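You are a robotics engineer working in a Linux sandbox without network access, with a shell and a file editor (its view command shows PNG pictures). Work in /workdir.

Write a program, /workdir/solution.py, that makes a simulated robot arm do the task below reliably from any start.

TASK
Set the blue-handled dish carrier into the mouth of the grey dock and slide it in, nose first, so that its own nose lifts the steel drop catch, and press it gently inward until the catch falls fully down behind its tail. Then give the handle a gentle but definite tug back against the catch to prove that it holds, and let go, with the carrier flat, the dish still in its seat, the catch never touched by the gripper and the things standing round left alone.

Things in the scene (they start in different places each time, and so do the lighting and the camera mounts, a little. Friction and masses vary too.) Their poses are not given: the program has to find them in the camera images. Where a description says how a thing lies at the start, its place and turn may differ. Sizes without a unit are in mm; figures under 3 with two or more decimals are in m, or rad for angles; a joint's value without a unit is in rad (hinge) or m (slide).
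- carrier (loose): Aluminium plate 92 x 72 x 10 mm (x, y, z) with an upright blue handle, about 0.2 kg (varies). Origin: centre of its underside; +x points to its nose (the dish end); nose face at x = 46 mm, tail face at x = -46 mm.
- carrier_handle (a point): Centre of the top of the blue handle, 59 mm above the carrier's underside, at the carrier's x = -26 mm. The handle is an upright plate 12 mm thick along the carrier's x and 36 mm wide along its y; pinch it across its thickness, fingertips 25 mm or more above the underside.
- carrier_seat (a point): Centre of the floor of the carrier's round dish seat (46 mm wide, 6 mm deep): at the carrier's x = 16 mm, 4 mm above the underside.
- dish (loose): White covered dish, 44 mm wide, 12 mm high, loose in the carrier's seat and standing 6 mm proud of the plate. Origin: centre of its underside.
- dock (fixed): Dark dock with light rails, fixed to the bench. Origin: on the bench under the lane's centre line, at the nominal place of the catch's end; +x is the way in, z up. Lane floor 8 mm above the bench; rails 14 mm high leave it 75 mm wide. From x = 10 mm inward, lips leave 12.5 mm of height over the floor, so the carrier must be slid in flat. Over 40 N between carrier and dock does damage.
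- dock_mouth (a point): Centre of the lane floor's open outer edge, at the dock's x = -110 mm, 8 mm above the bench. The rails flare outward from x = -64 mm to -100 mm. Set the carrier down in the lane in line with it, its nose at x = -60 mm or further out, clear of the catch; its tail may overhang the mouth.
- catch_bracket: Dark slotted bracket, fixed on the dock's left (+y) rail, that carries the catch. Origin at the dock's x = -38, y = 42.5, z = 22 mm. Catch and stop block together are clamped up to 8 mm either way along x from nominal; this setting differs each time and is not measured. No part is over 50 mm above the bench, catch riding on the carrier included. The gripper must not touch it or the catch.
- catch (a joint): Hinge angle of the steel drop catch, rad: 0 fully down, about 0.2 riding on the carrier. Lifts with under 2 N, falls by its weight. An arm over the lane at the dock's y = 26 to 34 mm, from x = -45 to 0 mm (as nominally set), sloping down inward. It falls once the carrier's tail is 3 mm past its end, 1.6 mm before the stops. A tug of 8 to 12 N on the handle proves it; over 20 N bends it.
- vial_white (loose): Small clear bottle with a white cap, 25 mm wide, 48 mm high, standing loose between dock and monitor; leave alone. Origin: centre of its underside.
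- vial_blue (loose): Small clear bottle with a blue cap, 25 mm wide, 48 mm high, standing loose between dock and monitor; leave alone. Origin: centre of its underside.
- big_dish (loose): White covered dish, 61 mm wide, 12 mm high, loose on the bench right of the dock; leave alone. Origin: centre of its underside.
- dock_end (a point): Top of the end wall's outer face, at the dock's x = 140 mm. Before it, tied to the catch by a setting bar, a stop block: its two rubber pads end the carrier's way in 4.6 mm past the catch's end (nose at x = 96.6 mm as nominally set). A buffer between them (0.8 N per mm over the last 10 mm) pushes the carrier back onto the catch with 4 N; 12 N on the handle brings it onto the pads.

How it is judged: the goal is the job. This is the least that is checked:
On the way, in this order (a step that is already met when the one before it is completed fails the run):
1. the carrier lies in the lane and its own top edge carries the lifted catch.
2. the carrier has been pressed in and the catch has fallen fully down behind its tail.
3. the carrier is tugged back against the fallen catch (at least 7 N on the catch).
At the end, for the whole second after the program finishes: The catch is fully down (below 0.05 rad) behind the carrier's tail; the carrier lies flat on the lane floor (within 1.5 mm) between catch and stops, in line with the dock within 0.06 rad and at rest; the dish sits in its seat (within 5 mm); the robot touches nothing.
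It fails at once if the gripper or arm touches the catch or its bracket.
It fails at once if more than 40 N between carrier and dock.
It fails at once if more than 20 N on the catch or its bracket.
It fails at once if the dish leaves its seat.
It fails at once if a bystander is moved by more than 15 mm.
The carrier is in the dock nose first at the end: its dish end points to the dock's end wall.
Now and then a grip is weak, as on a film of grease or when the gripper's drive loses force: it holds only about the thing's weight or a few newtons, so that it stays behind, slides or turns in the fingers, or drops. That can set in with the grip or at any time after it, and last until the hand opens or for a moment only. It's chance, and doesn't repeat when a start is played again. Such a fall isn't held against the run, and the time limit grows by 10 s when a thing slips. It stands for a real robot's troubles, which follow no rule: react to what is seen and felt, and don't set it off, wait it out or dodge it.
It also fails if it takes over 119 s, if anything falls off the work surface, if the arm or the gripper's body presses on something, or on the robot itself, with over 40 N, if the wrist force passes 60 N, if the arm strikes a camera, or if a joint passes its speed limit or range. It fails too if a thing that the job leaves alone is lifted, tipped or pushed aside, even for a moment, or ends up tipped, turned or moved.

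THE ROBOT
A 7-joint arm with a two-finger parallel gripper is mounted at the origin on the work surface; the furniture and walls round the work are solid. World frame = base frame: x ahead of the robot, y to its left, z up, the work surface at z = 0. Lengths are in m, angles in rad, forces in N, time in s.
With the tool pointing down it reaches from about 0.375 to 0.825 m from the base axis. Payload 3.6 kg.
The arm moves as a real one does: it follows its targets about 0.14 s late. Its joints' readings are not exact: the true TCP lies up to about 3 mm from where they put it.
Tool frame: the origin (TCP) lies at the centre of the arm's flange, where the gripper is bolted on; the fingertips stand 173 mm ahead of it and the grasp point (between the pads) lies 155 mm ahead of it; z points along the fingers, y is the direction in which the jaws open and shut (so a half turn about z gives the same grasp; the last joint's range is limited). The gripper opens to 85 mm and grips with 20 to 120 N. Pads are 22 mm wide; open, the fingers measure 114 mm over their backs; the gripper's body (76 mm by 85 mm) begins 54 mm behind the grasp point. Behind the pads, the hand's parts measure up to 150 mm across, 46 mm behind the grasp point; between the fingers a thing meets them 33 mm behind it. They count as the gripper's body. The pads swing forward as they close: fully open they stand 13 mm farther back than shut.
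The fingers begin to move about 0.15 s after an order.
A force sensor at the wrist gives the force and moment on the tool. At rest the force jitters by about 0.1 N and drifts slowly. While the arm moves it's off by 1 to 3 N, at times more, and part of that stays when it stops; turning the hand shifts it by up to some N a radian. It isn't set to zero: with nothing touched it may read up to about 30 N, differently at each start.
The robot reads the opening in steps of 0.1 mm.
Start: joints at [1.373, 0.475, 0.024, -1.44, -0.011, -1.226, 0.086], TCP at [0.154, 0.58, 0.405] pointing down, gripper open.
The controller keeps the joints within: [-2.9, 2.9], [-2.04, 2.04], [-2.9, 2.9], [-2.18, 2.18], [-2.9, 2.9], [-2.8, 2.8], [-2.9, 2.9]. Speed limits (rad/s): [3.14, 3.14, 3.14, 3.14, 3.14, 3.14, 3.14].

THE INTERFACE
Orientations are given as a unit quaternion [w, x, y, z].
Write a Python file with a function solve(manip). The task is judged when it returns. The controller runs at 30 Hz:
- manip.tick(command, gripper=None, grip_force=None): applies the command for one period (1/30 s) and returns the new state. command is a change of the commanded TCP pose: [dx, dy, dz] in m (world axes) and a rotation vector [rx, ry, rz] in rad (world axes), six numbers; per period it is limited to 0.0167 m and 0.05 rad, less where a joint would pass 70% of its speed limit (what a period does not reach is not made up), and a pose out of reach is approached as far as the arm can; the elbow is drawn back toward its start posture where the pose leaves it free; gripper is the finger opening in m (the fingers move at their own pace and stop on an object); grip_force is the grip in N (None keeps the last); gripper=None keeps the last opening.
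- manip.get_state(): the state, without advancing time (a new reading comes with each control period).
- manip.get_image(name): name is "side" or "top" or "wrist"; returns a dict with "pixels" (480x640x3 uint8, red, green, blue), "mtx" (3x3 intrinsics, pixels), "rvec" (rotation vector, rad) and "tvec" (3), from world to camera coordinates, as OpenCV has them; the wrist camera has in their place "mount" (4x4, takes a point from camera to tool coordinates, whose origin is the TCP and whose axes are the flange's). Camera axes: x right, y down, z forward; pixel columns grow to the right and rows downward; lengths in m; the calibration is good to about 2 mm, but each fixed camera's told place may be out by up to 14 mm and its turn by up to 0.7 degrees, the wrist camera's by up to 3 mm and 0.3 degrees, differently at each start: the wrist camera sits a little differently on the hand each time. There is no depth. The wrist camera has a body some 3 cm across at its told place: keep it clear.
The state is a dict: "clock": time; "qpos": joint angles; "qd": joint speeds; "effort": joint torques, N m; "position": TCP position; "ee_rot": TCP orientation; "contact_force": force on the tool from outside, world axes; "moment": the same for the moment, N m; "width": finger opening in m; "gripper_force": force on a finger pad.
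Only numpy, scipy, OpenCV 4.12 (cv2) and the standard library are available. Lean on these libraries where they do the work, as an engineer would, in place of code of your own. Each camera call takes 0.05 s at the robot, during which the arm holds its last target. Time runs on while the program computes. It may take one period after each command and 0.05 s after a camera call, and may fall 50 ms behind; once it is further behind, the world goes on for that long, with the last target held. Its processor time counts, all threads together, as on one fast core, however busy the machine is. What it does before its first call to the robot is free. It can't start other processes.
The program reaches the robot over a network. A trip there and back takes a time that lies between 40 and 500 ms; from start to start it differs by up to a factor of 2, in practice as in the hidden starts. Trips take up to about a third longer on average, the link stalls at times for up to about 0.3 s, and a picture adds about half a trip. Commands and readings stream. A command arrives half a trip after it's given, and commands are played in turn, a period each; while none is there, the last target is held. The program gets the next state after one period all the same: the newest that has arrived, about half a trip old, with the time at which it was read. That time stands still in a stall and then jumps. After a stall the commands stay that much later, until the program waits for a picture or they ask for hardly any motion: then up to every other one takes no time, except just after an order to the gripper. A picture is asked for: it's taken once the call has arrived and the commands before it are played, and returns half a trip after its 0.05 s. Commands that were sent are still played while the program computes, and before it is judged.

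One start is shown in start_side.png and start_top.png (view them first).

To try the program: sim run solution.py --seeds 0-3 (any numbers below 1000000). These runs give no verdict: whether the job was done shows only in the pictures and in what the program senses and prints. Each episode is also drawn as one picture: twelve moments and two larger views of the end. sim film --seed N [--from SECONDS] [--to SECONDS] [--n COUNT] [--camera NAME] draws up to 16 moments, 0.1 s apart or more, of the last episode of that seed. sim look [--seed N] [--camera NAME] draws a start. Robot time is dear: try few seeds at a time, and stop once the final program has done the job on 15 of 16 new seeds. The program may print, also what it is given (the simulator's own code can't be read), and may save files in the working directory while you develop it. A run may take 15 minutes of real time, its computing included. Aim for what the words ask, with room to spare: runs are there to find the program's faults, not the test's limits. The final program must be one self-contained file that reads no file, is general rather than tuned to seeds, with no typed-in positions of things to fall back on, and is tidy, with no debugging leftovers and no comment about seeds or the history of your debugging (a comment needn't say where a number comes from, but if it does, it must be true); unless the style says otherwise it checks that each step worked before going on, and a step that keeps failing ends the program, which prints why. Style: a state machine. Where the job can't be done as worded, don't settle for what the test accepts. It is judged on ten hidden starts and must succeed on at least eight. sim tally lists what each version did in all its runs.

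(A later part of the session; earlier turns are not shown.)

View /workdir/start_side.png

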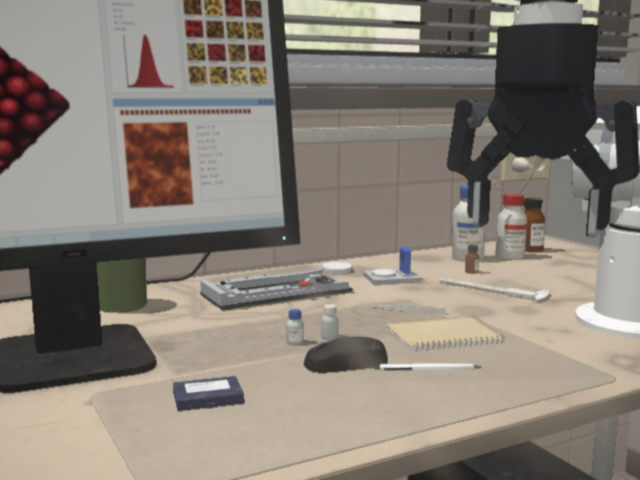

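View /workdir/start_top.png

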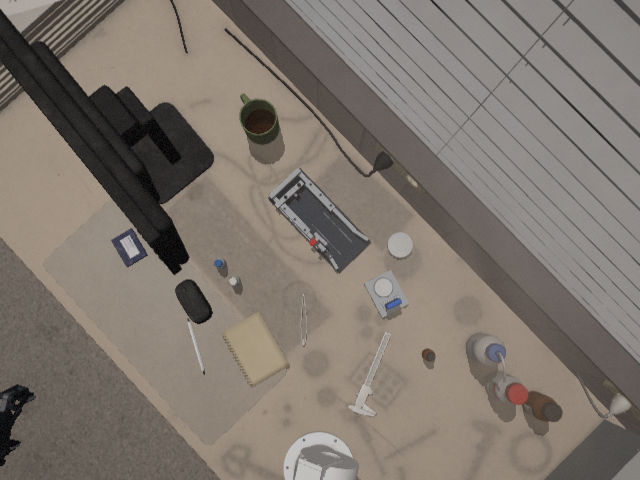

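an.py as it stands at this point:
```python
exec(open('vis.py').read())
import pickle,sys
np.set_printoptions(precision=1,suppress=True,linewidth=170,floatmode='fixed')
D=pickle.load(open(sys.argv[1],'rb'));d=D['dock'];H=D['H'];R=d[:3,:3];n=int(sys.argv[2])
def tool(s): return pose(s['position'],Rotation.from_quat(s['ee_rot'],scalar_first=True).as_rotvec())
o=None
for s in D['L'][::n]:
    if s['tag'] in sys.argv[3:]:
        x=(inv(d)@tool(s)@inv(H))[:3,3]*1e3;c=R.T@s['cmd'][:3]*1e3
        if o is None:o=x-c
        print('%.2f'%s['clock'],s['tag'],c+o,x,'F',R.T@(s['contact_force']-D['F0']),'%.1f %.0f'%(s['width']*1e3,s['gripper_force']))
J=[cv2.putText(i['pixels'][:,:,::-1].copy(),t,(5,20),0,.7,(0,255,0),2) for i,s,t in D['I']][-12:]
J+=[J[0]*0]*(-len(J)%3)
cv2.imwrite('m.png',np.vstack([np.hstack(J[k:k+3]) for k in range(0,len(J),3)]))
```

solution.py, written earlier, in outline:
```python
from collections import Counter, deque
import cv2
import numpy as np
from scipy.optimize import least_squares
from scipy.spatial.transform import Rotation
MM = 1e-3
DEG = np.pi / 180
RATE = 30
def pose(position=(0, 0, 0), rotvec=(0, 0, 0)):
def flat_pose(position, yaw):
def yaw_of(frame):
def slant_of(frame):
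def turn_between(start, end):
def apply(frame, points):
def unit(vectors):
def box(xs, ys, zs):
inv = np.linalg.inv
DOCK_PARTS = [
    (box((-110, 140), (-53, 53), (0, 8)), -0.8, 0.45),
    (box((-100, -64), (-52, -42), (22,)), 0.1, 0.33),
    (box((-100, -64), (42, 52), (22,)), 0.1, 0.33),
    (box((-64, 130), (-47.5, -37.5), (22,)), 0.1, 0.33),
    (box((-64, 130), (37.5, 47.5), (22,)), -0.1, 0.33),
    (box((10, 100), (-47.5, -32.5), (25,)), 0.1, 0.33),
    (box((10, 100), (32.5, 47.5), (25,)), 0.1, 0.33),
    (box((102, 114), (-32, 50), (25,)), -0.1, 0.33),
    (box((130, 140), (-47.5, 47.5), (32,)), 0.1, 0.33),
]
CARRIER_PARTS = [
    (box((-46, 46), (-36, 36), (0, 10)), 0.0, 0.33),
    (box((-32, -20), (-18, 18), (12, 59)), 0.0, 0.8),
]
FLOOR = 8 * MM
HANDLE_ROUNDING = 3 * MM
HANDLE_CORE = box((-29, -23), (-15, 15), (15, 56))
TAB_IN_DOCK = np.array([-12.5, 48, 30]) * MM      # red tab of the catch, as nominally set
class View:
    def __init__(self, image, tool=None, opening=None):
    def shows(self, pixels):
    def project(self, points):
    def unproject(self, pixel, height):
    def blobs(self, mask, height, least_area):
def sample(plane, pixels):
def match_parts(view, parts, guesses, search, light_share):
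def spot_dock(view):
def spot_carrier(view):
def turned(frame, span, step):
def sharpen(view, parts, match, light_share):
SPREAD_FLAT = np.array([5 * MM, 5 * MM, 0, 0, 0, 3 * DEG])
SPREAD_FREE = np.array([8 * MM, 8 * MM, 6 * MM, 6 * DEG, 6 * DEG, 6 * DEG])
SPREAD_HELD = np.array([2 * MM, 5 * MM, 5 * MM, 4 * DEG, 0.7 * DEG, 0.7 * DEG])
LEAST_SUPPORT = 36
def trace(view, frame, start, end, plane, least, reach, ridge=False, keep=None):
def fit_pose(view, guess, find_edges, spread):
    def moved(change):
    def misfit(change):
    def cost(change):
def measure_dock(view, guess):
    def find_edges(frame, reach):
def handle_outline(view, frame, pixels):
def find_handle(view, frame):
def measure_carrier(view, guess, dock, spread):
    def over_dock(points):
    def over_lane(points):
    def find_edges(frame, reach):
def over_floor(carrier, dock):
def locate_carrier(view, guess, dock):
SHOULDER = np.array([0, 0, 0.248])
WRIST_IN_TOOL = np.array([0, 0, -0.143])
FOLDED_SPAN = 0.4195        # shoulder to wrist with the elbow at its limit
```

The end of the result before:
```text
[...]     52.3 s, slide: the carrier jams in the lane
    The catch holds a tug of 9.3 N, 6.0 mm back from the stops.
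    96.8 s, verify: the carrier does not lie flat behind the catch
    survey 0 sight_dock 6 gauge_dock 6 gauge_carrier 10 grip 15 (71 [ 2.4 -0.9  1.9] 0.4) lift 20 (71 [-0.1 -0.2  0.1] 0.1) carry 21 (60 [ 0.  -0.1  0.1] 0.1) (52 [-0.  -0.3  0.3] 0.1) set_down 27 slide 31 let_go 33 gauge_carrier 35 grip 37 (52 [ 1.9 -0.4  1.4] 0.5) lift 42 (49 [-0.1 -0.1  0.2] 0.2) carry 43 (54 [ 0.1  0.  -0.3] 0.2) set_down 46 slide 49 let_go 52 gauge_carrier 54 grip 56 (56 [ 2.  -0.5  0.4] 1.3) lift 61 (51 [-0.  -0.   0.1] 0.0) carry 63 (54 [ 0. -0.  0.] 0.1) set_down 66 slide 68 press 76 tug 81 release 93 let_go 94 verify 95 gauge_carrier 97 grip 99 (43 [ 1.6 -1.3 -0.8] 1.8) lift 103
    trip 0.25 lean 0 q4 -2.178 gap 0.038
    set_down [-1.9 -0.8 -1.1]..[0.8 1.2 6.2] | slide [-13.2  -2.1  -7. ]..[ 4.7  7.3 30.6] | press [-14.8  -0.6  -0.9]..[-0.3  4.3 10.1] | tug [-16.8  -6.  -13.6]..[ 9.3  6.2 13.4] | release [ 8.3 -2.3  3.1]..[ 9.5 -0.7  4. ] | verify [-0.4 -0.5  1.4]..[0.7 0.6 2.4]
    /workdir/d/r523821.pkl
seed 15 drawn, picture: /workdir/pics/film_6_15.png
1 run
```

```bash
cd /workdir; python3 an.py d/r556907.pkl 3 set_down slide | sed -n 14,60p; echo;  python3 an.py d/r523821.pkl 3 set_down slide | sed -n 14,55p; echo; python3 an.py d/r523821.pkl 8 slide press tug lift | tail -100
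```

View /workdir/m.png

```text
42.86 set_down [-120.7   -0.8   11.3] [-120.5   -0.7   13.7] F [-0.3 -0.1 -0.2] 10.9 58
42.90 set_down [-120.7   -0.8   11.3] [-120.5   -0.7   13.0] F [-0.2 -0.0 -0.4] 10.9 58
43.06 set_down [-120.7   -0.8   11.3] [-120.5   -0.7   11.4] F [-0.4  0.0 -0.2] 10.9 58
43.15 set_down [-120.7   -0.8   11.3] [-120.5   -0.7   11.1] F [-0.1 -0.0 -0.3] 10.9 58
43.21 set_down [-120.7   -0.8   11.3] [-120.5   -0.7   11.0] F [-0.3 -0.1 -0.3] 10.9 58
43.35 set_down [-120.7   -0.8   11.2] [-120.5   -0.7   11.0] F [-0.4 -0.1 -0.1] 10.9 58
43.42 set_down [-120.7   -0.8   11.0] [-120.5   -0.7   11.0] F [-0.4  0.0 -0.3] 10.9 58
43.55 set_down [-120.7   -0.8   10.8] [-120.5   -0.7   11.0] F [-0.4  0.1 -0.2] 10.9 58
43.66 set_down [-120.7   -0.8   10.6] [-120.5   -0.7   11.0] F [-0.4 -0.1 -0.1] 10.9 58
43.75 set_down [-120.7   -0.8   10.5] [-120.5   -0.7   10.9] F [-0.5 -0.2 -0.2] 10.9 58
43.86 set_down [-120.7   -0.8   10.3] [-120.5   -0.7   10.7] F [-0.4  0.1 -0.3] 10.9 58
43.93 set_down [-120.7   -0.8   10.1] [-120.4   -0.7   10.6] F [-0.6  0.1 -0.2] 10.9 58
44.05 set_down [-120.7   -0.8    9.9] [-120.5   -0.6   10.3] F [-0.6  0.1 -0.2] 10.9 58
44.15 set_down [-120.7   -0.8    9.7] [-120.6   -0.6   10.1] F [-0.5  0.0 -0.4] 10.9 58
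44.26 set_down [-120.7   -0.8    9.5] [-120.6   -0.6    9.8] F [-0.4  0.1 -0.4] 10.9 58
44.33 set_down [-120.7   -0.8    9.3] [-120.5   -0.6    9.7] F [-0.4  0.1 -0.3] 10.9 58
44.45 set_down [-120.7   -0.8    9.1] [-120.5   -0.7    9.5] F [-0.3  0.0 -0.3] 10.9 58
44.56 set_down [-120.7   -0.8    8.9] [-120.5   -0.7    9.3] F [-0.2 -0.1 -0.0] 10.9 58
44.65 set_down [-120.7   -0.8    8.7] [-120.5   -0.7    9.1] F [-0.3  0.1 -0.2] 10.9 58
44.72 set_down [-120.7   -0.8    8.5] [-120.5   -0.7    9.0] F [-0.1 -0.2 -0.2] 10.9 58
44.84 set_down [-120.7   -0.8    8.3] [-120.5   -0.7    8.7] F [-0.4  0.1 -0.3] 10.9 58
44.88 set_down [-120.7   -0.8    8.1] [-120.5   -0.7    8.7] F [-0.3 -0.0 -0.1] 10.9 58
45.05 set_down [-120.7   -0.8    7.9] [-120.5   -0.7    8.3] F [-0.4 -0.1 -0.1] 10.9 58
45.11 set_down [-120.7   -0.8    7.7] [-120.5   -0.7    8.2] F [-0.5 -0.1 -0.4] 10.9 58
45.25 set_down [-120.7   -0.8    7.5] [-120.5   -0.7    8.0] F [-0.4 -0.3 -0.4] 10.9 58
45.32 set_down [-120.7   -0.8    7.3] [-120.5   -0.7    7.9] F [-0.5  0.2  1.9] 10.9 59
45.46 slide [-119.9   -0.8    7.2] [-120.6   -0.7    7.8] F [-1.6  1.6  6.6] 10.9 59
45.56 slide [-118.9   -0.8    7.3] [-120.7   -0.7    7.7] F [-2.3  2.6  9.4] 10.9 60
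45.65 slide [-117.8   -0.8    7.4] [-120.7   -0.7    7.7] F [-2.6  3.2 11.4] 10.9 60
45.73 slide [-116.7   -0.7    7.5] [-120.8   -0.7    7.6] F [-3.3  3.3 14.8] 10.9 61
45.85 slide [-115.7   -0.7    7.7] [-120.8   -0.7    7.5] F [-4.5  4.5 19.7] 10.9 61
45.95 slide [-114.6   -0.6    7.8] [-120.9   -0.7    7.4] F [-5.6  5.3 23.7] 10.9 62
46.05 slide [-114.2   -0.6    8.0] [-120.9   -0.7    7.4] F [-5.9  5.4 24.1] 10.9 62
46.15 slide [-115.2   -0.5    8.1] [-120.9   -0.7    7.4] F [-6.8  6.2 25.1] 10.9 62
46.21 slide [-116.2   -0.4    8.3] [-120.9   -0.7    7.4] F [-6.9  6.8 25.2] 10.9 62
46.36 slide [-117.2   -0.3    8.4] [-120.9   -0.7    7.5] F [-8.3  8.1 26.4] 10.9 62
46.41 slide [-118.2   -0.2    8.6] [-120.8   -0.7    7.5] F [-8.7  8.0 25.8] 10.9 62
46.56 slide [-119.2   -0.1    8.7] [-120.8   -0.7    7.5] F [-8.3  8.1 25.6] 10.9 62
46.66 slide [-120.2    0.0    8.9] [-120.9   -0.7    7.5] F [-8.5  7.8 25.5] 10.9 62
46.72 slide [-121.2    0.2    9.0] [-120.9   -0.7    7.5] F [-8.5  7.8 25.6] 10.9 62
46.78 slide [-122.2    0.3    9.2] [-120.9   -0.7    7.5] F [-8.3  7.9 25.8] 10.9 62
46.88 slide [-123.2    0.4    9.3] [-120.9   -0.6    7.4] F [-6.3  6.6 26.6] 10.9 62
47.03 slide [-123.9    0.4    9.4] [-121.0   -0.6    7.4] F [-3.8  3.7 22.2] 10.9 62
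47.13 slide [-123.9    0.4    9.4] [-120.9   -0.6    7.5] F [-1.7  1.7 18.1] 10.9 61
47.22 slide [-123.9    0.4    9.4] [-120.9   -0.6    7.5] F [-1.0  0.8 16.1] 10.9 61
47.35 slide [-123.9    0.4    9.4] [-120.9   -0.7    7.5] F [-0.6  0.7 14.0] 10.9 61
47.46 slide [-123.9    0.4    9.4] [-120.9   -0.7    7.5] F [ 2.5  0.2 10.5] 10.9 60

28.46 set_down [-108.4   -0.2   11.9] [-107.9   -0.5   15.0] F [ 0.1 -0.4 -0.6] 10.9 59
28.60 set_down [-108.4   -0.2   11.9] [-108.0   -0.5   12.8] F [ 0.1  0.4 -0.0] 10.9 59
28.69 set_down [-108.4   -0.2   11.9] [-108.0   -0.5   11.9] F [-0.2  0.4  0.3] 10.9 59
28.76 set_down [-108.4   -0.2   11.9] [-108.0   -0.5   11.5] F [-0.2  0.2 -0.0] 10.9 59
28.88 set_down [-108.4   -0.2   11.9] [-108.0   -0.5   11.4] F [0.0 0.7 0.1] 10.9 59
28.98 set_down [-108.4   -0.2   11.9] [-108.0   -0.5   11.3] F [-0.1  0.5 -0.1] 10.9 59
29.07 set_down [-108.4   -0.2   11.7] [-108.0   -0.5   11.3] F [-0.2  0.5 -0.2] 10.9 59
29.19 set_down [-108.4   -0.2   11.5] [-108.0   -0.5   11.3] F [ 0.0  0.5 -0.1] 10.9 59
29.27 set_down [-108.4   -0.2   11.3] [-108.0   -0.5   11.3] F [ 0.2  0.3 -0.1] 10.9 59
29.39 set_down [-108.4   -0.2   11.1] [-108.0   -0.5   11.2] F [-0.2  0.3  0.1] 10.9 59
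29.49 set_down [-108.4   -0.2   10.9] [-108.0   -0.5   11.1] F [-0.2  0.5  0.1] 10.9 59
29.58 set_down [-108.4   -0.2   10.7] [-108.0   -0.5   10.9] F [-0.3  0.9  0.0] 10.9 59
29.67 set_down [-108.4   -0.2   10.5] [-107.9   -0.5   10.7] F [-0.1  0.1 -0.0] 10.9 59
29.79 set_down [-108.4   -0.2   10.3] [-108.0   -0.5   10.5] F [-0.0  0.2  0.1] 10.9 59
29.88 set_down [-108.4   -0.2   10.2] [-108.1   -0.5   10.3] F [-0.1  0.4  0.1] 10.9 59
29.98 set_down [-108.4   -0.2   10.0] [-108.1   -0.5   10.1] F [ 0.1  0.6 -0.1] 10.9 59
30.09 set_down [-108.4   -0.2    9.8] [-108.1   -0.5    9.9] F [-0.0  0.6  0.0] 10.9 59
30.19 set_down [-108.4   -0.2    9.6] [-108.0   -0.5    9.7] F [-0.2  0.4  0.2] 10.9 59
30.28 set_down [-108.4   -0.2    9.4] [-108.0   -0.5    9.5] F [0.1 0.6 0.2] 10.9 59
30.35 set_down [-108.4   -0.2    9.2] [-108.0   -0.5    9.4] F [0.2 0.6 0.3] 10.9 59
30.44 set_down [-108.4   -0.2    9.0] [-108.0   -0.5    9.2] F [-0.0  0.6  0.0] 10.9 59
30.58 set_down [-108.4   -0.2    8.8] [-108.0   -0.5    9.0] F [-0.2  0.6  0.0] 10.9 59
30.69 set_down [-108.4   -0.2    8.6] [-108.0   -0.5    8.7] F [0.1 0.5 0.0] 10.9 59
30.78 set_down [-108.4   -0.2    8.4] [-108.0   -0.5    8.6] F [-0.0  0.7  0.2] 10.9 59
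30.86 set_down [-108.4   -0.2    8.2] [-108.0   -0.5    8.5] F [-0.1  0.7  1.7] 10.9 59
30.98 slide [-107.7   -0.2    8.2] [-108.1   -0.5    8.4] F [-1.0  1.4  6.2] 10.9 60
31.07 slide [-106.7   -0.2    8.2] [-108.1   -0.6    8.4] F [-1.4  2.3  9.6] 10.9 61
31.18 slide [-105.6   -0.2    8.3] [-108.1   -0.6    8.3] F [-2.2  3.1 13.1] 10.9 61
31.27 slide [-104.6   -0.2    8.4] [-108.1   -0.6    8.3] F [-2.9  3.4 16.1] 10.9 62
31.39 slide [-102.9   -0.1    8.6] [-108.2   -0.5    8.2] F [-4.4  2.7 22.2] 10.9 62
31.49 slide [-102.0   -0.1    8.7] [-108.2   -0.6    8.2] F [-5.4  3.7 27.9] 10.9 63
31.57 slide [-103.0   -0.0    8.9] [-108.2   -0.6    8.2] F [-6.4  4.2 28.1] 10.9 63
31.68 slide [-104.0    0.0    9.0] [-108.2   -0.6    8.2] F [-8.2  5.7 29.6] 10.9 64
31.79 slide [-105.0    0.1    9.2] [-108.2   -0.6    8.2] F [-9.9  7.2 30.2] 10.9 64
31.89 slide [-106.0    0.2    9.3] [-108.2   -0.6    8.2] F [-9.3  6.6 27.5] 10.9 63
31.99 slide [-107.0    0.3    9.5] [-108.2   -0.6    8.2] F [-9.3  6.2 26.2] 10.9 63
32.06 slide [-108.0    0.4    9.6] [-108.2   -0.5    8.2] F [-8.7  6.3 26.4] 10.9 63
32.17 slide [-109.0    0.4    9.8] [-108.2   -0.5    8.2] F [-5.7  4.4 21.0] 10.9 62
32.26 slide [-110.0    0.5    9.9] [-108.2   -0.5    8.3] F [-5.7  4.2 18.5] 10.9 62
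32.34 slide [-111.0    0.5   10.1] [-108.2   -0.5    8.3] F [-4.4  3.6 18.3] 10.9 62
32.48 slide [-111.6    0.6   10.2] [-108.2   -0.5    8.2] F [-2.2  1.9 18.6] 10.9 62
32.52 slide [-111.6    0.6   10.2] [-108.2   -0.5    8.2] F [-1.3  1.3 18.8] 10.9 62

61.51 lift [-128.7   -6.7    6.3] [-102.1    1.5   11.5] F [-0.1 -0.4 -0.4] 10.8 61
61.80 lift [-128.7   -6.7   13.6] [-102.2    1.5   11.5] F [ 0.4 -0.6 -0.5] 10.8 61
62.08 lift [-128.7   -6.7   25.0] [-103.9    1.5   12.3] F [ 0.8 -0.1 -0.6] 10.8 61
62.33 lift [-128.7   -6.7   31.2] [-103.0    1.5   23.1] F [ 0.4 -0.3 -0.6] 10.8 61
62.59 lift [-128.7   -6.7   31.3] [-101.8    2.2   33.9] F [-0.4 -0.1 -0.4] 10.8 61
67.97 slide [-106.7   -3.4    9.6] [-108.2   -0.6   10.8] F [-1.6  0.6  6.0] 10.8 62
68.21 slide [-103.5   -3.3    9.7] [-108.3   -0.7   10.5] F [-1.9  0.9 13.0] 10.8 63
68.50 slide [-98.2  -3.3  10.1] [-108.6   -1.3   10.0] F [-3.1  1.0 14.9] 10.8 63
68.77 slide [-92.9  -3.2  10.5] [-107.9   -2.2    9.7] F [-7.7  1.6 13.5] 10.8 63
69.03 slide [-87.6  -3.2  10.8] [-102.7   -2.6    9.9] F [-6.1  0.7  9.1] 10.8 63
69.27 slide [-82.3  -3.2  11.0] [-95.4  -1.9  10.2] F [-2.3 -1.4  1.5] 10.8 61
69.48 slide [-77.0  -3.2  10.9] [-87.1  -0.3  11.0] F [-0.2 -0.4 -0.4] 10.8 61
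69.84 slide [-71.7  -3.2  10.7] [-79.5   0.3  11.5] F [-0.1 -0.1 -0.7] 10.8 61
70.08 slide [-66.4  -3.2  10.6] [-75.1   0.0  11.5] F [ 0.1 -0.1 -0.7] 10.8 61
70.34 slide [-61.1  -3.2  10.4] [-70.0  -0.1  11.3] F [ 0.2 -0.3 -0.7] 10.8 61
70.62 slide [-55.8  -3.2  10.3] [-64.9  -0.4  11.1] F [-0.6 -0.3 -0.9] 10.8 61
70.89 slide [-50.4  -3.2  10.1] [-59.3  -0.5  11.0] F [-0.9 -0.4 -1.0] 10.8 61
71.17 slide [-45.1  -3.2   9.9] [-53.0   0.3  10.9] F [-0.6 -0.7 -0.7] 10.8 61
71.42 slide [-41.9  -3.2   9.8] [-48.3   0.2  10.7] F [-0.3  0.2 -1.1] 10.8 61
71.68 slide [-39.1  -3.2   9.6] [-43.6  -0.1  10.5] F [-0.2  0.1 -0.9] 10.8 61
71.97 slide [-36.2  -3.3   9.5] [-41.2  -0.3  10.1] F [-2.6 -0.1  3.4] 10.8 62
72.22 slide [-33.3  -3.3   9.6] [-39.6  -0.9   9.8] F [-6.0  0.8 11.0] 10.8 63
72.45 slide [-30.4  -3.2   9.9] [-38.3  -1.3   9.6] F [-9.4  0.8 17.3] 10.8 64
72.76 slide [-26.9  -3.2  10.3] [-35.9  -2.0   9.4] F [-10.4   0.9  20.3] 10.8 64
73.04 slide [-21.6  -3.2  10.7] [-32.7  -2.3   9.5] F [-9.1 -0.6 16.0] 10.8 64
73.30 slide [-16.3  -3.2  11.1] [-26.9  -1.8   9.8] F [-3.8 -1.5  6.2] 10.8 62
73.58 slide [-10.9  -3.2  11.1] [-19.3   0.2  10.5] F [-1.1 -0.8 -0.7] 10.8 61
73.82 slide [-5.6 -3.3 10.9] [-14.3   0.1  11.4] F [-0.5 -0.3 -0.6] 10.8 61
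74.08 slide [-0.3 -3.3 10.7] [-10.1   0.1  12.0] F [-3.4 -1.1 -4.7] 10.8 60
74.33 slide [ 5.0 -3.3 10.3] [-4.5 -0.0 12.1] F [-3.3  0.1 -5.3] 10.8 60
74.65 slide [10.3 -3.3 10.0] [ 2.8 -0.4 11.7] F [-1.0 -0.1 -3.0] 10.8 61
74.83 slide [15.6 -3.3  9.8] [ 4.3 -0.6 11.6] F [-0.8 -0.5 -0.9] 10.8 61
75.16 slide [20.9 -3.3  9.6] [ 9.9 -0.4 10.9] F [ 0.1 -0.5 -0.9] 10.8 61
75.44 slide [26.2 -3.3  9.4] [15.2 -0.3 10.5] F [-0.3 -0.2 -1.1] 10.8 61
75.70 slide [31.5 -3.3  9.2] [20.3 -0.3 10.3] F [-0.3  0.1 -0.8] 10.8 61
75.97 press [34.4 -3.3  9.1] [25.8 -0.3 10.1] F [-0.4  0.4 -0.5] 10.8 61
76.22 press [35.8 -3.3  8.9] [30.4 -0.3  9.9] F [-0.8 -0.1  0.5] 10.8 61
76.44 press [37.3 -3.3  8.8] [33.8 -0.4  9.9] F [-1.6 -0.2  2.4] 10.8 62
76.78 press [38.7 -3.3  8.8] [35.7 -0.5  9.8] F [-4.0 -0.3  6.0] 10.8 62
77.03 press [40.2 -3.4  9.0] [37.0 -0.6  9.7] F [-5.0 -0.3  7.9] 10.8 62
77.30 press [41.6 -3.4  9.1] [38.4 -0.6  9.7] F [-4.6 -0.2  8.1] 10.8 62
77.53 press [43.1 -3.4  9.3] [39.6 -0.6  9.7] F [-5.1 -0.3  7.5] 10.8 62
77.83 press [44.5 -3.4  9.5] [40.8 -0.6  9.7] F [-5.4 -0.3  6.3] 10.8 62
78.08 press [45.9 -3.4  9.6] [41.9 -0.5  9.7] F [-6.1 -0.4  5.5] 10.8 62
78.35 press [47.3 -3.4  9.6] [43.1 -0.5  9.7] F [-6.4 -0.4  5.0] 10.8 62
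78.60 press [48.5 -3.4  9.7] [44.1 -0.5  9.7] F [-6.9 -0.4  5.2] 10.8 62
78.88 press [49.7 -3.4  9.7] [45.2 -0.5  9.7] F [-7.3  0.0  5.0] 10.8 62
79.16 press [50.9 -3.4  9.8] [46.4 -0.5  9.7] F [-7.9  0.1  5.5] 10.8 62
79.43 press [51.9 -3.4  9.9] [47.3 -0.5  9.7] F [-8.2  0.3  5.4] 10.8 62
79.69 press [52.9 -3.4 10.0] [48.2 -0.5  9.8] F [-9.0  0.4  5.4] 10.8 62
79.97 press [53.8 -3.4 10.0] [48.5 -0.5  9.8] F [-10.6   1.0   7.1] 10.8 62
80.22 press [54.4 -3.3 10.2] [48.5 -0.6  9.7] F [-12.4   2.4   8.3] 10.8 62
80.50 press [54.7 -3.2 10.4] [48.5 -0.7  9.7] F [-13.9   3.6   9.6] 10.8 63
80.74 press [54.9 -3.1 10.6] [48.5 -0.7  9.8] F [-14.4   4.1  10.0] 10.8 63
81.04 tug [54.5 -2.9 10.9] [48.5 -0.7  9.8] F [-15.0   4.3   9.9] 10.8 63
81.30 tug [53.0 -2.7 11.2] [48.5 -0.8  9.7] F [-15.1   4.2  10.8] 10.8 63
81.58 tug [51.6 -2.6 11.5] [48.5 -0.8  9.7] F [-15.8   4.8  12.1] 10.8 63
81.81 tug [50.1 -2.4 11.8] [48.4 -0.9  9.6] F [-16.6   5.8  12.8] 10.8 63
82.11 tug [48.7 -2.2 12.1] [48.4 -0.8  9.6] F [-12.2   2.9   9.6] 10.8 63
82.34 tug [47.3 -2.1 12.4] [48.5 -0.6  9.7] F [-9.0  0.7  6.4] 10.8 62
82.63 tug [45.9 -2.1 12.4] [48.4 -0.2  9.9] F [-6.0 -1.7  2.2] 10.8 61
82.90 tug [44.7 -2.1 12.3] [47.2  0.1 10.5] F [-4.8 -2.8 -2.8] 10.8 61
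83.16 tug [43.6 -2.2 12.0] [45.8  0.2 11.3] F [-3.9 -2.8 -5.0] 10.8 61
83.44 tug [42.8 -2.4 11.7] [45.6  0.1 11.6] F [ -1.2  -5.5 -12.6] 10.8 59
83.71 tug [42.2 -2.6 11.3] [45.6  0.1 11.7] F [ -0.7  -4.8 -10.5] 10.8 60
83.95 tug [41.8 -2.8 10.9] [45.6  0.1 11.7] F [  1.5  -4.8 -11.6] 10.8 59
84.22 tug [41.3 -3.0 10.5] [44.3  0.1 11.6] F [ 1.9 -4.4 -9.9] 10.8 60
84.51 tug [41.0 -3.1 10.1] [43.6  0.1 11.6] F [ 4.1 -3.9 -8.6] 10.8 60
84.77 tug [40.7 -3.3  9.7] [43.5  0.1 11.6] F [ 4.8 -3.6 -7.5] 10.8 60
85.03 tug [40.4 -3.4  9.3] [43.4  0.1 11.5] F [ 4.4 -2.9 -4.3] 10.8 61
85.29 tug [40.2 -3.5  9.0] [43.1  0.0 11.3] F [ 4.7 -2.0 -0.9] 10.8 61
85.58 tug [39.9 -3.6  8.9] [43.0 -0.0 11.2] F [ 4.8 -1.8  1.2] 10.8 61
85.83 tug [39.7 -3.7  8.8] [42.9 -0.0 11.1] F [ 4.6 -2.0  3.1] 10.8 62
86.05 tug [39.4 -3.8  8.8] [42.9 -0.1 11.1] F [ 4.8 -2.0  3.8] 10.8 62
86.35 tug [39.1 -3.8  8.9] [42.8 -0.1 11.0] F [ 5.3 -2.3  3.4] 10.8 62
86.62 tug [38.9 -3.9  8.9] [42.8 -0.0 11.0] F [ 6.0 -2.7  3.1] 10.8 62
86.92 tug [38.7 -4.1  8.8] [42.8 -0.0 11.1] F [ 6.4 -3.0  2.1] 10.8 62
87.17 tug [38.5 -4.2  8.8] [42.8 -0.0 11.1] F [ 6.8 -3.1  2.3] 10.8 62
87.39 tug [38.4 -4.3  8.7] [42.8  0.0 11.1] F [ 6.7 -3.1  2.5] 10.8 62
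87.67 tug [38.2 -4.4  8.7] [42.8  0.0 11.1] F [ 7.0 -3.2  2.4] 10.8 62
87.92 tug [38.1 -4.5  8.7] [42.8  0.0 11.0] F [ 7.0 -3.3  2.6] 10.8 62
88.24 tug [37.9 -4.7  8.6] [42.8  0.0 11.0] F [ 7.3 -3.4  2.5] 10.8 62
88.49 tug [37.8 -4.8  8.6] [42.8  0.0 11.0] F [ 7.2 -3.4  2.7] 10.8 62
88.76 tug [37.6 -4.9  8.6] [42.8  0.0 11.0] F [ 7.4 -3.5  2.7] 10.8 62
88.97 tug [37.5 -5.0  8.5] [42.8  0.0 11.0] F [ 7.7 -3.3  3.1] 10.8 62
89.28 tug [37.4 -5.2  8.5] [42.8  0.0 11.0] F [ 7.8 -3.3  3.1] 10.8 62
89.58 tug [37.3 -5.3  8.5] [42.7  0.0 11.0] F [ 7.6 -3.6  2.9] 10.8 62
89.83 tug [37.1 -5.4  8.5] [42.7  0.0 11.0] F [ 7.5 -3.4  3.0] 10.8 62
90.09 tug [37.0 -5.6  8.5] [42.7  0.1 11.0] F [ 7.6 -3.3  2.9] 10.8 62
90.38 tug [36.9 -5.7  8.4] [42.7  0.1 11.0] F [ 7.9 -3.2  2.9] 10.8 62
90.64 tug [36.8 -5.8  8.4] [42.7  0.0 11.0] F [ 8.2 -3.0  2.8] 10.8 62
90.91 tug [36.7 -5.9  8.4] [42.7  0.0 11.0] F [ 8.2 -3.0  2.9] 10.8 62
91.16 tug [36.6 -6.0  8.4] [42.7  0.0 10.9] F [ 8.4 -2.2  3.2] 10.8 62
91.43 tug [36.5 -6.1  8.4] [42.6  0.0 10.9] F [ 8.6 -2.0  2.9] 10.8 62
91.63 tug [36.4 -6.2  8.3] [42.6  0.0 10.9] F [ 8.5 -1.9  3.2] 10.8 62
91.97 tug [36.4 -6.3  8.3] [42.6  0.0 10.9] F [ 8.9 -1.9  3.1] 10.8 62
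92.19 tug [36.3 -6.4  8.3] [42.6 -0.0 10.9] F [ 8.7 -1.5  3.3] 10.8 62
92.51 tug [36.2 -6.4  8.3] [42.6 -0.0 10.9] F [ 8.9 -1.3  3.4] 10.8 62
103.42 lift [ 41.2 -12.2  11.9] [43.8  1.8 11.7] F [-3.2  1.7  7.7] 10.8 61
103.69 lift [ 41.2 -12.2  21.2] [43.8  1.8 11.7] F [-3.4  1.7  7.6] 10.8 61
```

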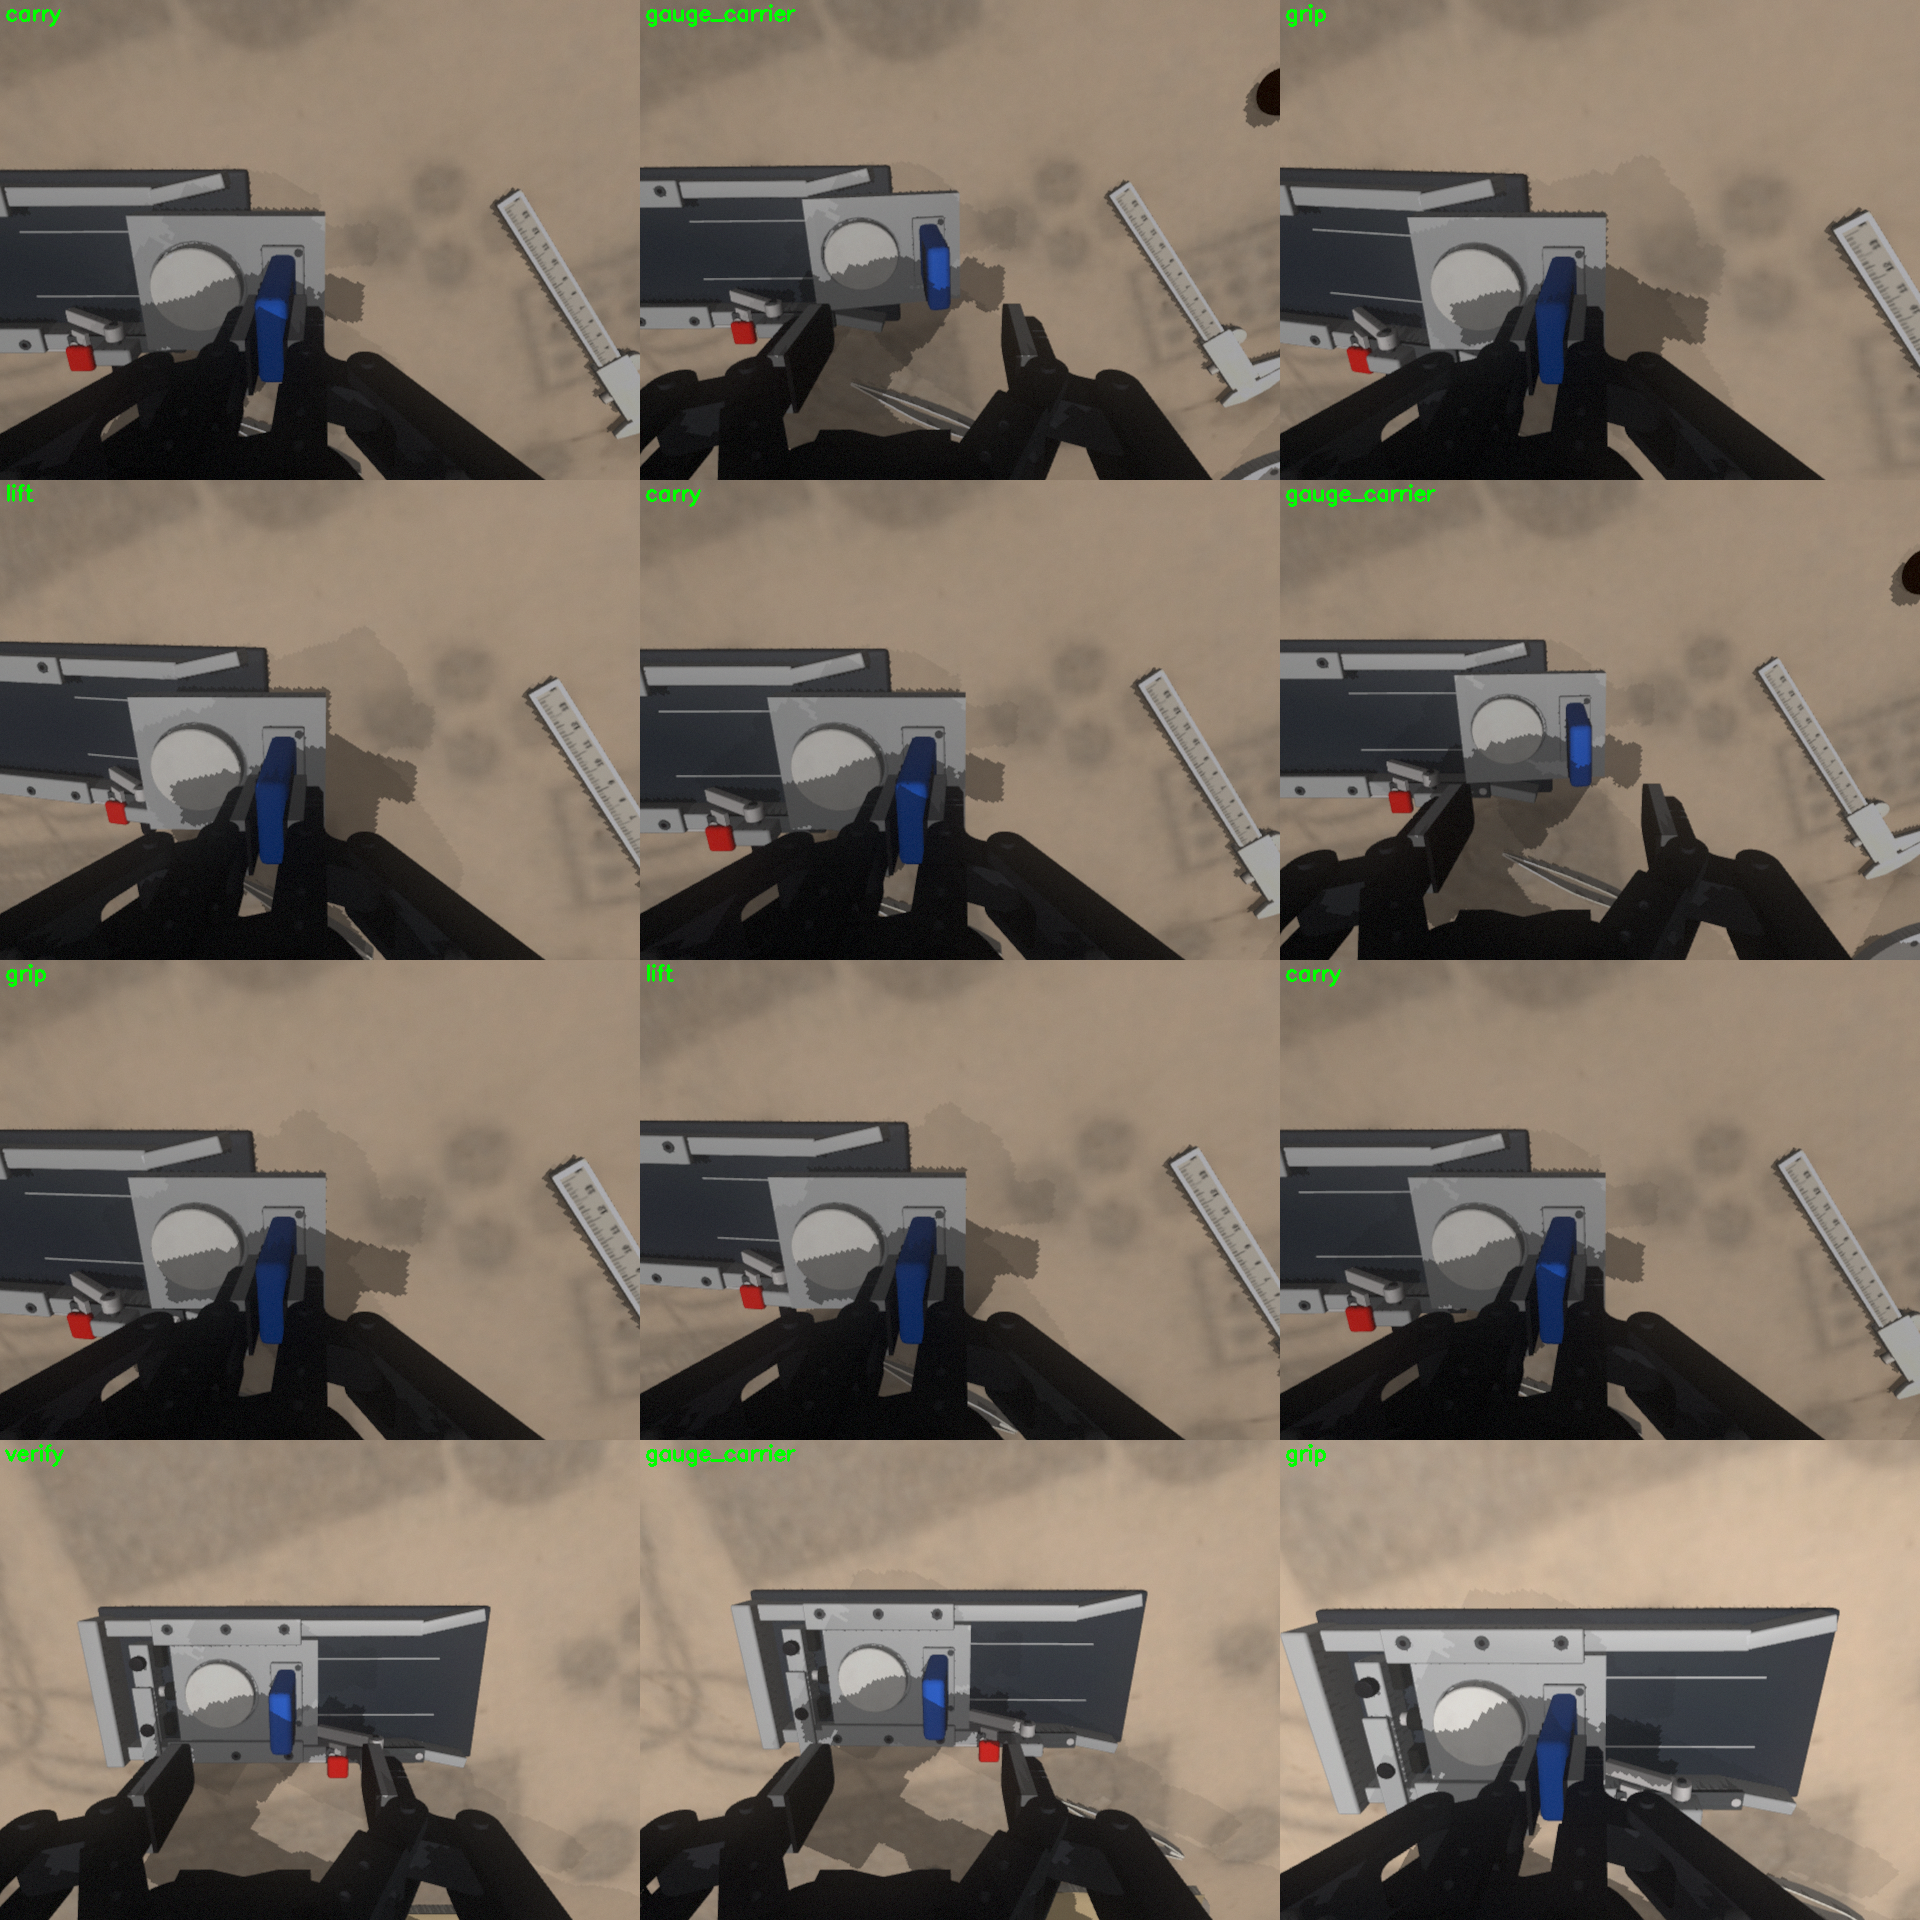

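```bash
cd /workdir; cat > t5.py <<'E'
from solution import *
import solution,pickle,sys
np.set_printoptions(precision=1,suppress=True,linewidth=170)
def tool(s): return pose(s['position'],Rotation.from_quat(s['ee_rot'],scalar_first=True).as_rotvec())
def sh(p): return p[:3,3]*1e3,Rotation.from_matrix(p[:3,:3]).as_euler('xyz',True)
for f in sys.argv[1:]:
  D=pickle.load(open(f,'rb'));d=D['dock'];H=D['H'];print(f)
  s=[s for s in D['L'] if s['tag']=='slide'][0];print(s['qpos'].round(3).tolist(),spare_reach(tool(s)))
  a=np.arange(8)*np.pi/4;N=np.c_[np.cos(a),np.sin(a)]
  for im,s,t in D['I'][3:]:
    if 'mount' not in im: continue
    v=View(im,tool(s),s['width']);g=tool(s)@inv(H)
    if s['width']<.02: print(t,(find_handle(v,g)@N.T).max(0))
    else:
        h=apply(tool(s),[0,0,.155]);g=flat_pose((*h[:2],0),yaw_of(g))@pose((.026,0,0));g[2,3]=FLOOR*over_floor(g,d)
        p=locate_carrier(v,g,d);print(t,*sh(inv(d)@p),measure_carrier(v,p,d,SPREAD_FLAT)[1],[1e3*(apply(inv(d),c)-TAB_IN_DOCK) for c,_ in v.blobs(v.red,.03,4e-5)])
E
python3 t5.py d/r541418.pkl d/r556907.pkl d/r523821.pkl; python3 an.py d/r556907.pkl 3 grip lift put_down| awk '$1>91.5&&$1<95'
```

```text
d/r541418.pkl
[-0.03, 0.517, -0.091, -1.987, 0.075, -0.641, 0.858] 0.06515422642598329
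gauge_carrier [-274.9 -126.2   -0. ] [0.  0.  0.7] 112 []
grip [ 302.   476.6  381.    75.7 -265.  -379.7 -256.    30.4]
lift [ 302.   476.6  380.    75.7 -265.  -379.7 -256.    30.4]
carry [ 302.   475.9  379.    75.  -265.  -380.4 -256.    29.7]
carry [ 302.   475.9  379.    74.2 -265.  -380.4 -256.    29.7]
verify [49.   0.2  8. ] [ 0.  0. -0.] 40 [array([ 2.5, -0.6, -0. ])]
d/r556907.pkl
[-0.03, 0.506, -0.2, -2.044, 0.169, -0.607, 0.654] 0.032781582208398496
gauge_carrier [-176.1 -121.7   -0. ] [ 0.  0. 30.] 91 []
grip [ 300.   475.2  384.    81.3 -263.  -391.7 -273.    17. ]
lift [ 300.   475.2  384.    81.3 -263.  -391.7 -273.    17. ]
put_down [ 300.   475.2  384.    81.3 -263.  -391.7 -273.    17. ]
gauge_carrier [-183.2  -88.    -0. ] [ 0.   0.  30.2] 108 []
grip [ 300.   474.5  381.    77.8 -262.  -379.7 -257.    28.3]
lift [ 300.   473.8  381.    77.8 -262.  -379.7 -257.    28.3]
carry [ 300.   474.5  382.    78.5 -262.  -379.7 -257.    28.3]
carry [ 300.   473.8  381.    77.8 -262.  -379.7 -257.    28.3]
gauge_carrier [-121.5   -0.2    7. ] [ 0.2 -8.  -0. ] 89 [array([-319.9,  -77.8,   -0. ]), array([-2. ,  1.2, -0. ])]
grip [ 300.   473.8  380.    77.1 -262.  -379.  -256.    28.3]
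lift [ 300.   473.8  380.    77.1 -262.  -379.  -256.    28.3]
carry [ 300.   473.8  380.    77.1 -262.  -379.  -256.    28.3]
gauge_carrier [-120.1    0.4    7.3] [ 0.3 -8.1 -0. ] 89 [array([-318.5,  -77.6,   -0. ]), array([-1.5,  1. , -0. ])]
grip [ 300.   474.5  380.    77.1 -262.  -379.7 -256.    28.3]
lift [ 300.   473.8  380.    77.1 -262.  -379.7 -256.    28.3]
carry [ 300.   474.5  380.    77.1 -262.  -379.7 -256.    28.3]
gauge_carrier [-120.6    0.7    7.1] [ 0.2 -8.1 -0.1] 89 [array([-318.8,  -77.5,   -0. ]), array([-2. ,  0.9, -0. ])]
grip [ 300.   474.5  380.    76.4 -262.  -379.  -256.    29. ]
put_down [ 300.   470.9  375.    72.8 -263.  -377.6 -253.    31.1]
gauge_carrier [-119.5   -2.1    7.4] [ 0.2 -8.3  1.3] 89 [array([-317.6,  -77.9,   -0. ]), array([-1.4,  0.8, -0. ])]
grip [ 300.   474.5  380.    77.1 -262.  -379.7 -256.    28.3]
lift [ 300.   474.5  380.    77.1 -262.  -379.7 -256.    28.3]
carry [ 300.   474.5  380.    77.1 -263.  -379.7 -256.    28.3]
d/r523821.pkl
[0.074, 0.445, -0.137, -2.146, 0.111, -0.557, 0.877] -5.490711860045572e-05
gauge_carrier [-268.4 -179.7   -0. ] [ 0.   0.  -7.3] 94 []
grip [ 292.   468.8  381.    83.4 -254.  -376.2 -257.    22.6]
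lift [ 291.   468.1  381.    83.4 -254.  -376.2 -257.    23.3]
carry [ 292.   468.1  381.    83.4 -255.  -376.2 -257.    22.6]
carry [ 292.   468.8  381.    83.4 -255.  -376.2 -257.    22.6]
gauge_carrier [-106.1   -0.9   11.1] [  1.1 -11.3  -0.2] 70 [array([-303.9, -140.5,   -0. ]), array([-0.7,  1.7,  0. ])]
grip [ 293.   469.5  383.    84.1 -255.  -376.9 -258.    22.6]
lift [ 292.   470.2  383.    84.1 -255.  -376.2 -258.    22.6]
carry [ 293.   469.5  383.    84.1 -255.  -376.9 -258.    22.6]
gauge_carrier [-101.8    1.5   11.8] [ 1.6 -7.4 -0.5] 66 [array([-302.3, -140.1,   -0. ]), array([-0.7,  1.5, -0. ])]
grip [ 293.   470.2  383.    84.1 -255.  -376.9 -258.    22.6]
lift [ 293.   469.5  383.    84.1 -255.  -376.9 -258.    23.3]
carry [ 293.   469.5  383.    84.1 -255.  -376.9 -258.    23.3]
verify [45.7  2.4 11.8] [ 3.2 -1.1 -0.1] 51 [array([-1. ,  0.5, -0. ])]
gauge_carrier [45.5  1.2 11.9] [ 2.9 -1.  -0. ] 55 [array([-1.3, -0.1, -0. ])]
grip [ 294.   467.4  379.    80.6 -256.  -375.5 -255.    25.5]
91.60 grip [-129.8  -28.1    6.6] [-120.1    0.9    7.1] F [0.3 0.1 2.3] 34.0 0
91.67 grip [-129.8  -28.1    6.6] [-120.1    0.9    7.1] F [-0.0 -0.1  2.0] 34.0 0
91.78 grip [-129.8  -28.1    6.6] [-120.1    0.9    7.1] F [-0.0 -0.2  2.1] 34.0 0
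91.89 grip [-129.8  -28.1    6.6] [-120.1    0.9    7.0] F [ 0.2 -0.1  2.1] 34.0 0
91.97 grip [-129.8  -28.1    6.6] [-120.1    0.9    7.0] F [ 0.1 -0.2  2.1] 30.5 0
92.03 grip [-129.8  -28.1    6.6] [-120.1    1.0    7.0] F [ 0.2 -0.1  2.1] 20.7 0
92.12 grip [-129.8  -28.1    6.6] [-120.0    0.9    7.2] F [-0.1 -0.1  6.7] 10.9 59
92.30 grip [-129.8  -28.1    6.6] [-120.0    0.9    7.1] F [-0.8  0.8  9.8] 10.9 59
92.79 lift [-129.8  -28.1    6.7] [-120.0    0.9    7.1] F [-0.8  0.7  9.7] 10.9 59
92.90 lift [-129.8  -28.1    7.8] [-120.0    0.8    7.1] F [ 0.7 -0.1  3.6] 11.2 45
92.99 lift [-129.8  -28.1   10.3] [-120.0    0.9    7.1] F [ 0.3 -0.4  2.5] 11.7 17
93.12 put_down [-129.8  -28.1   12.5] [-120.0    0.9    7.1] F [ 0.4 -0.4  2.2] 11.7 16
93.21 put_down [-129.8  -28.1   12.5] [-120.0    0.9    7.1] F [ 0.3 -0.3  2.4] 11.7 16
93.83 put_down [-129.8  -28.1   12.1] [-120.6    1.6   12.4] F [-0.2 -0.3 -0.2] 10.8 62
93.88 put_down [-129.8  -28.1   10.8] [-120.5    1.4   12.6] F [-0.1  0.2 -0.3] 10.8 62
```

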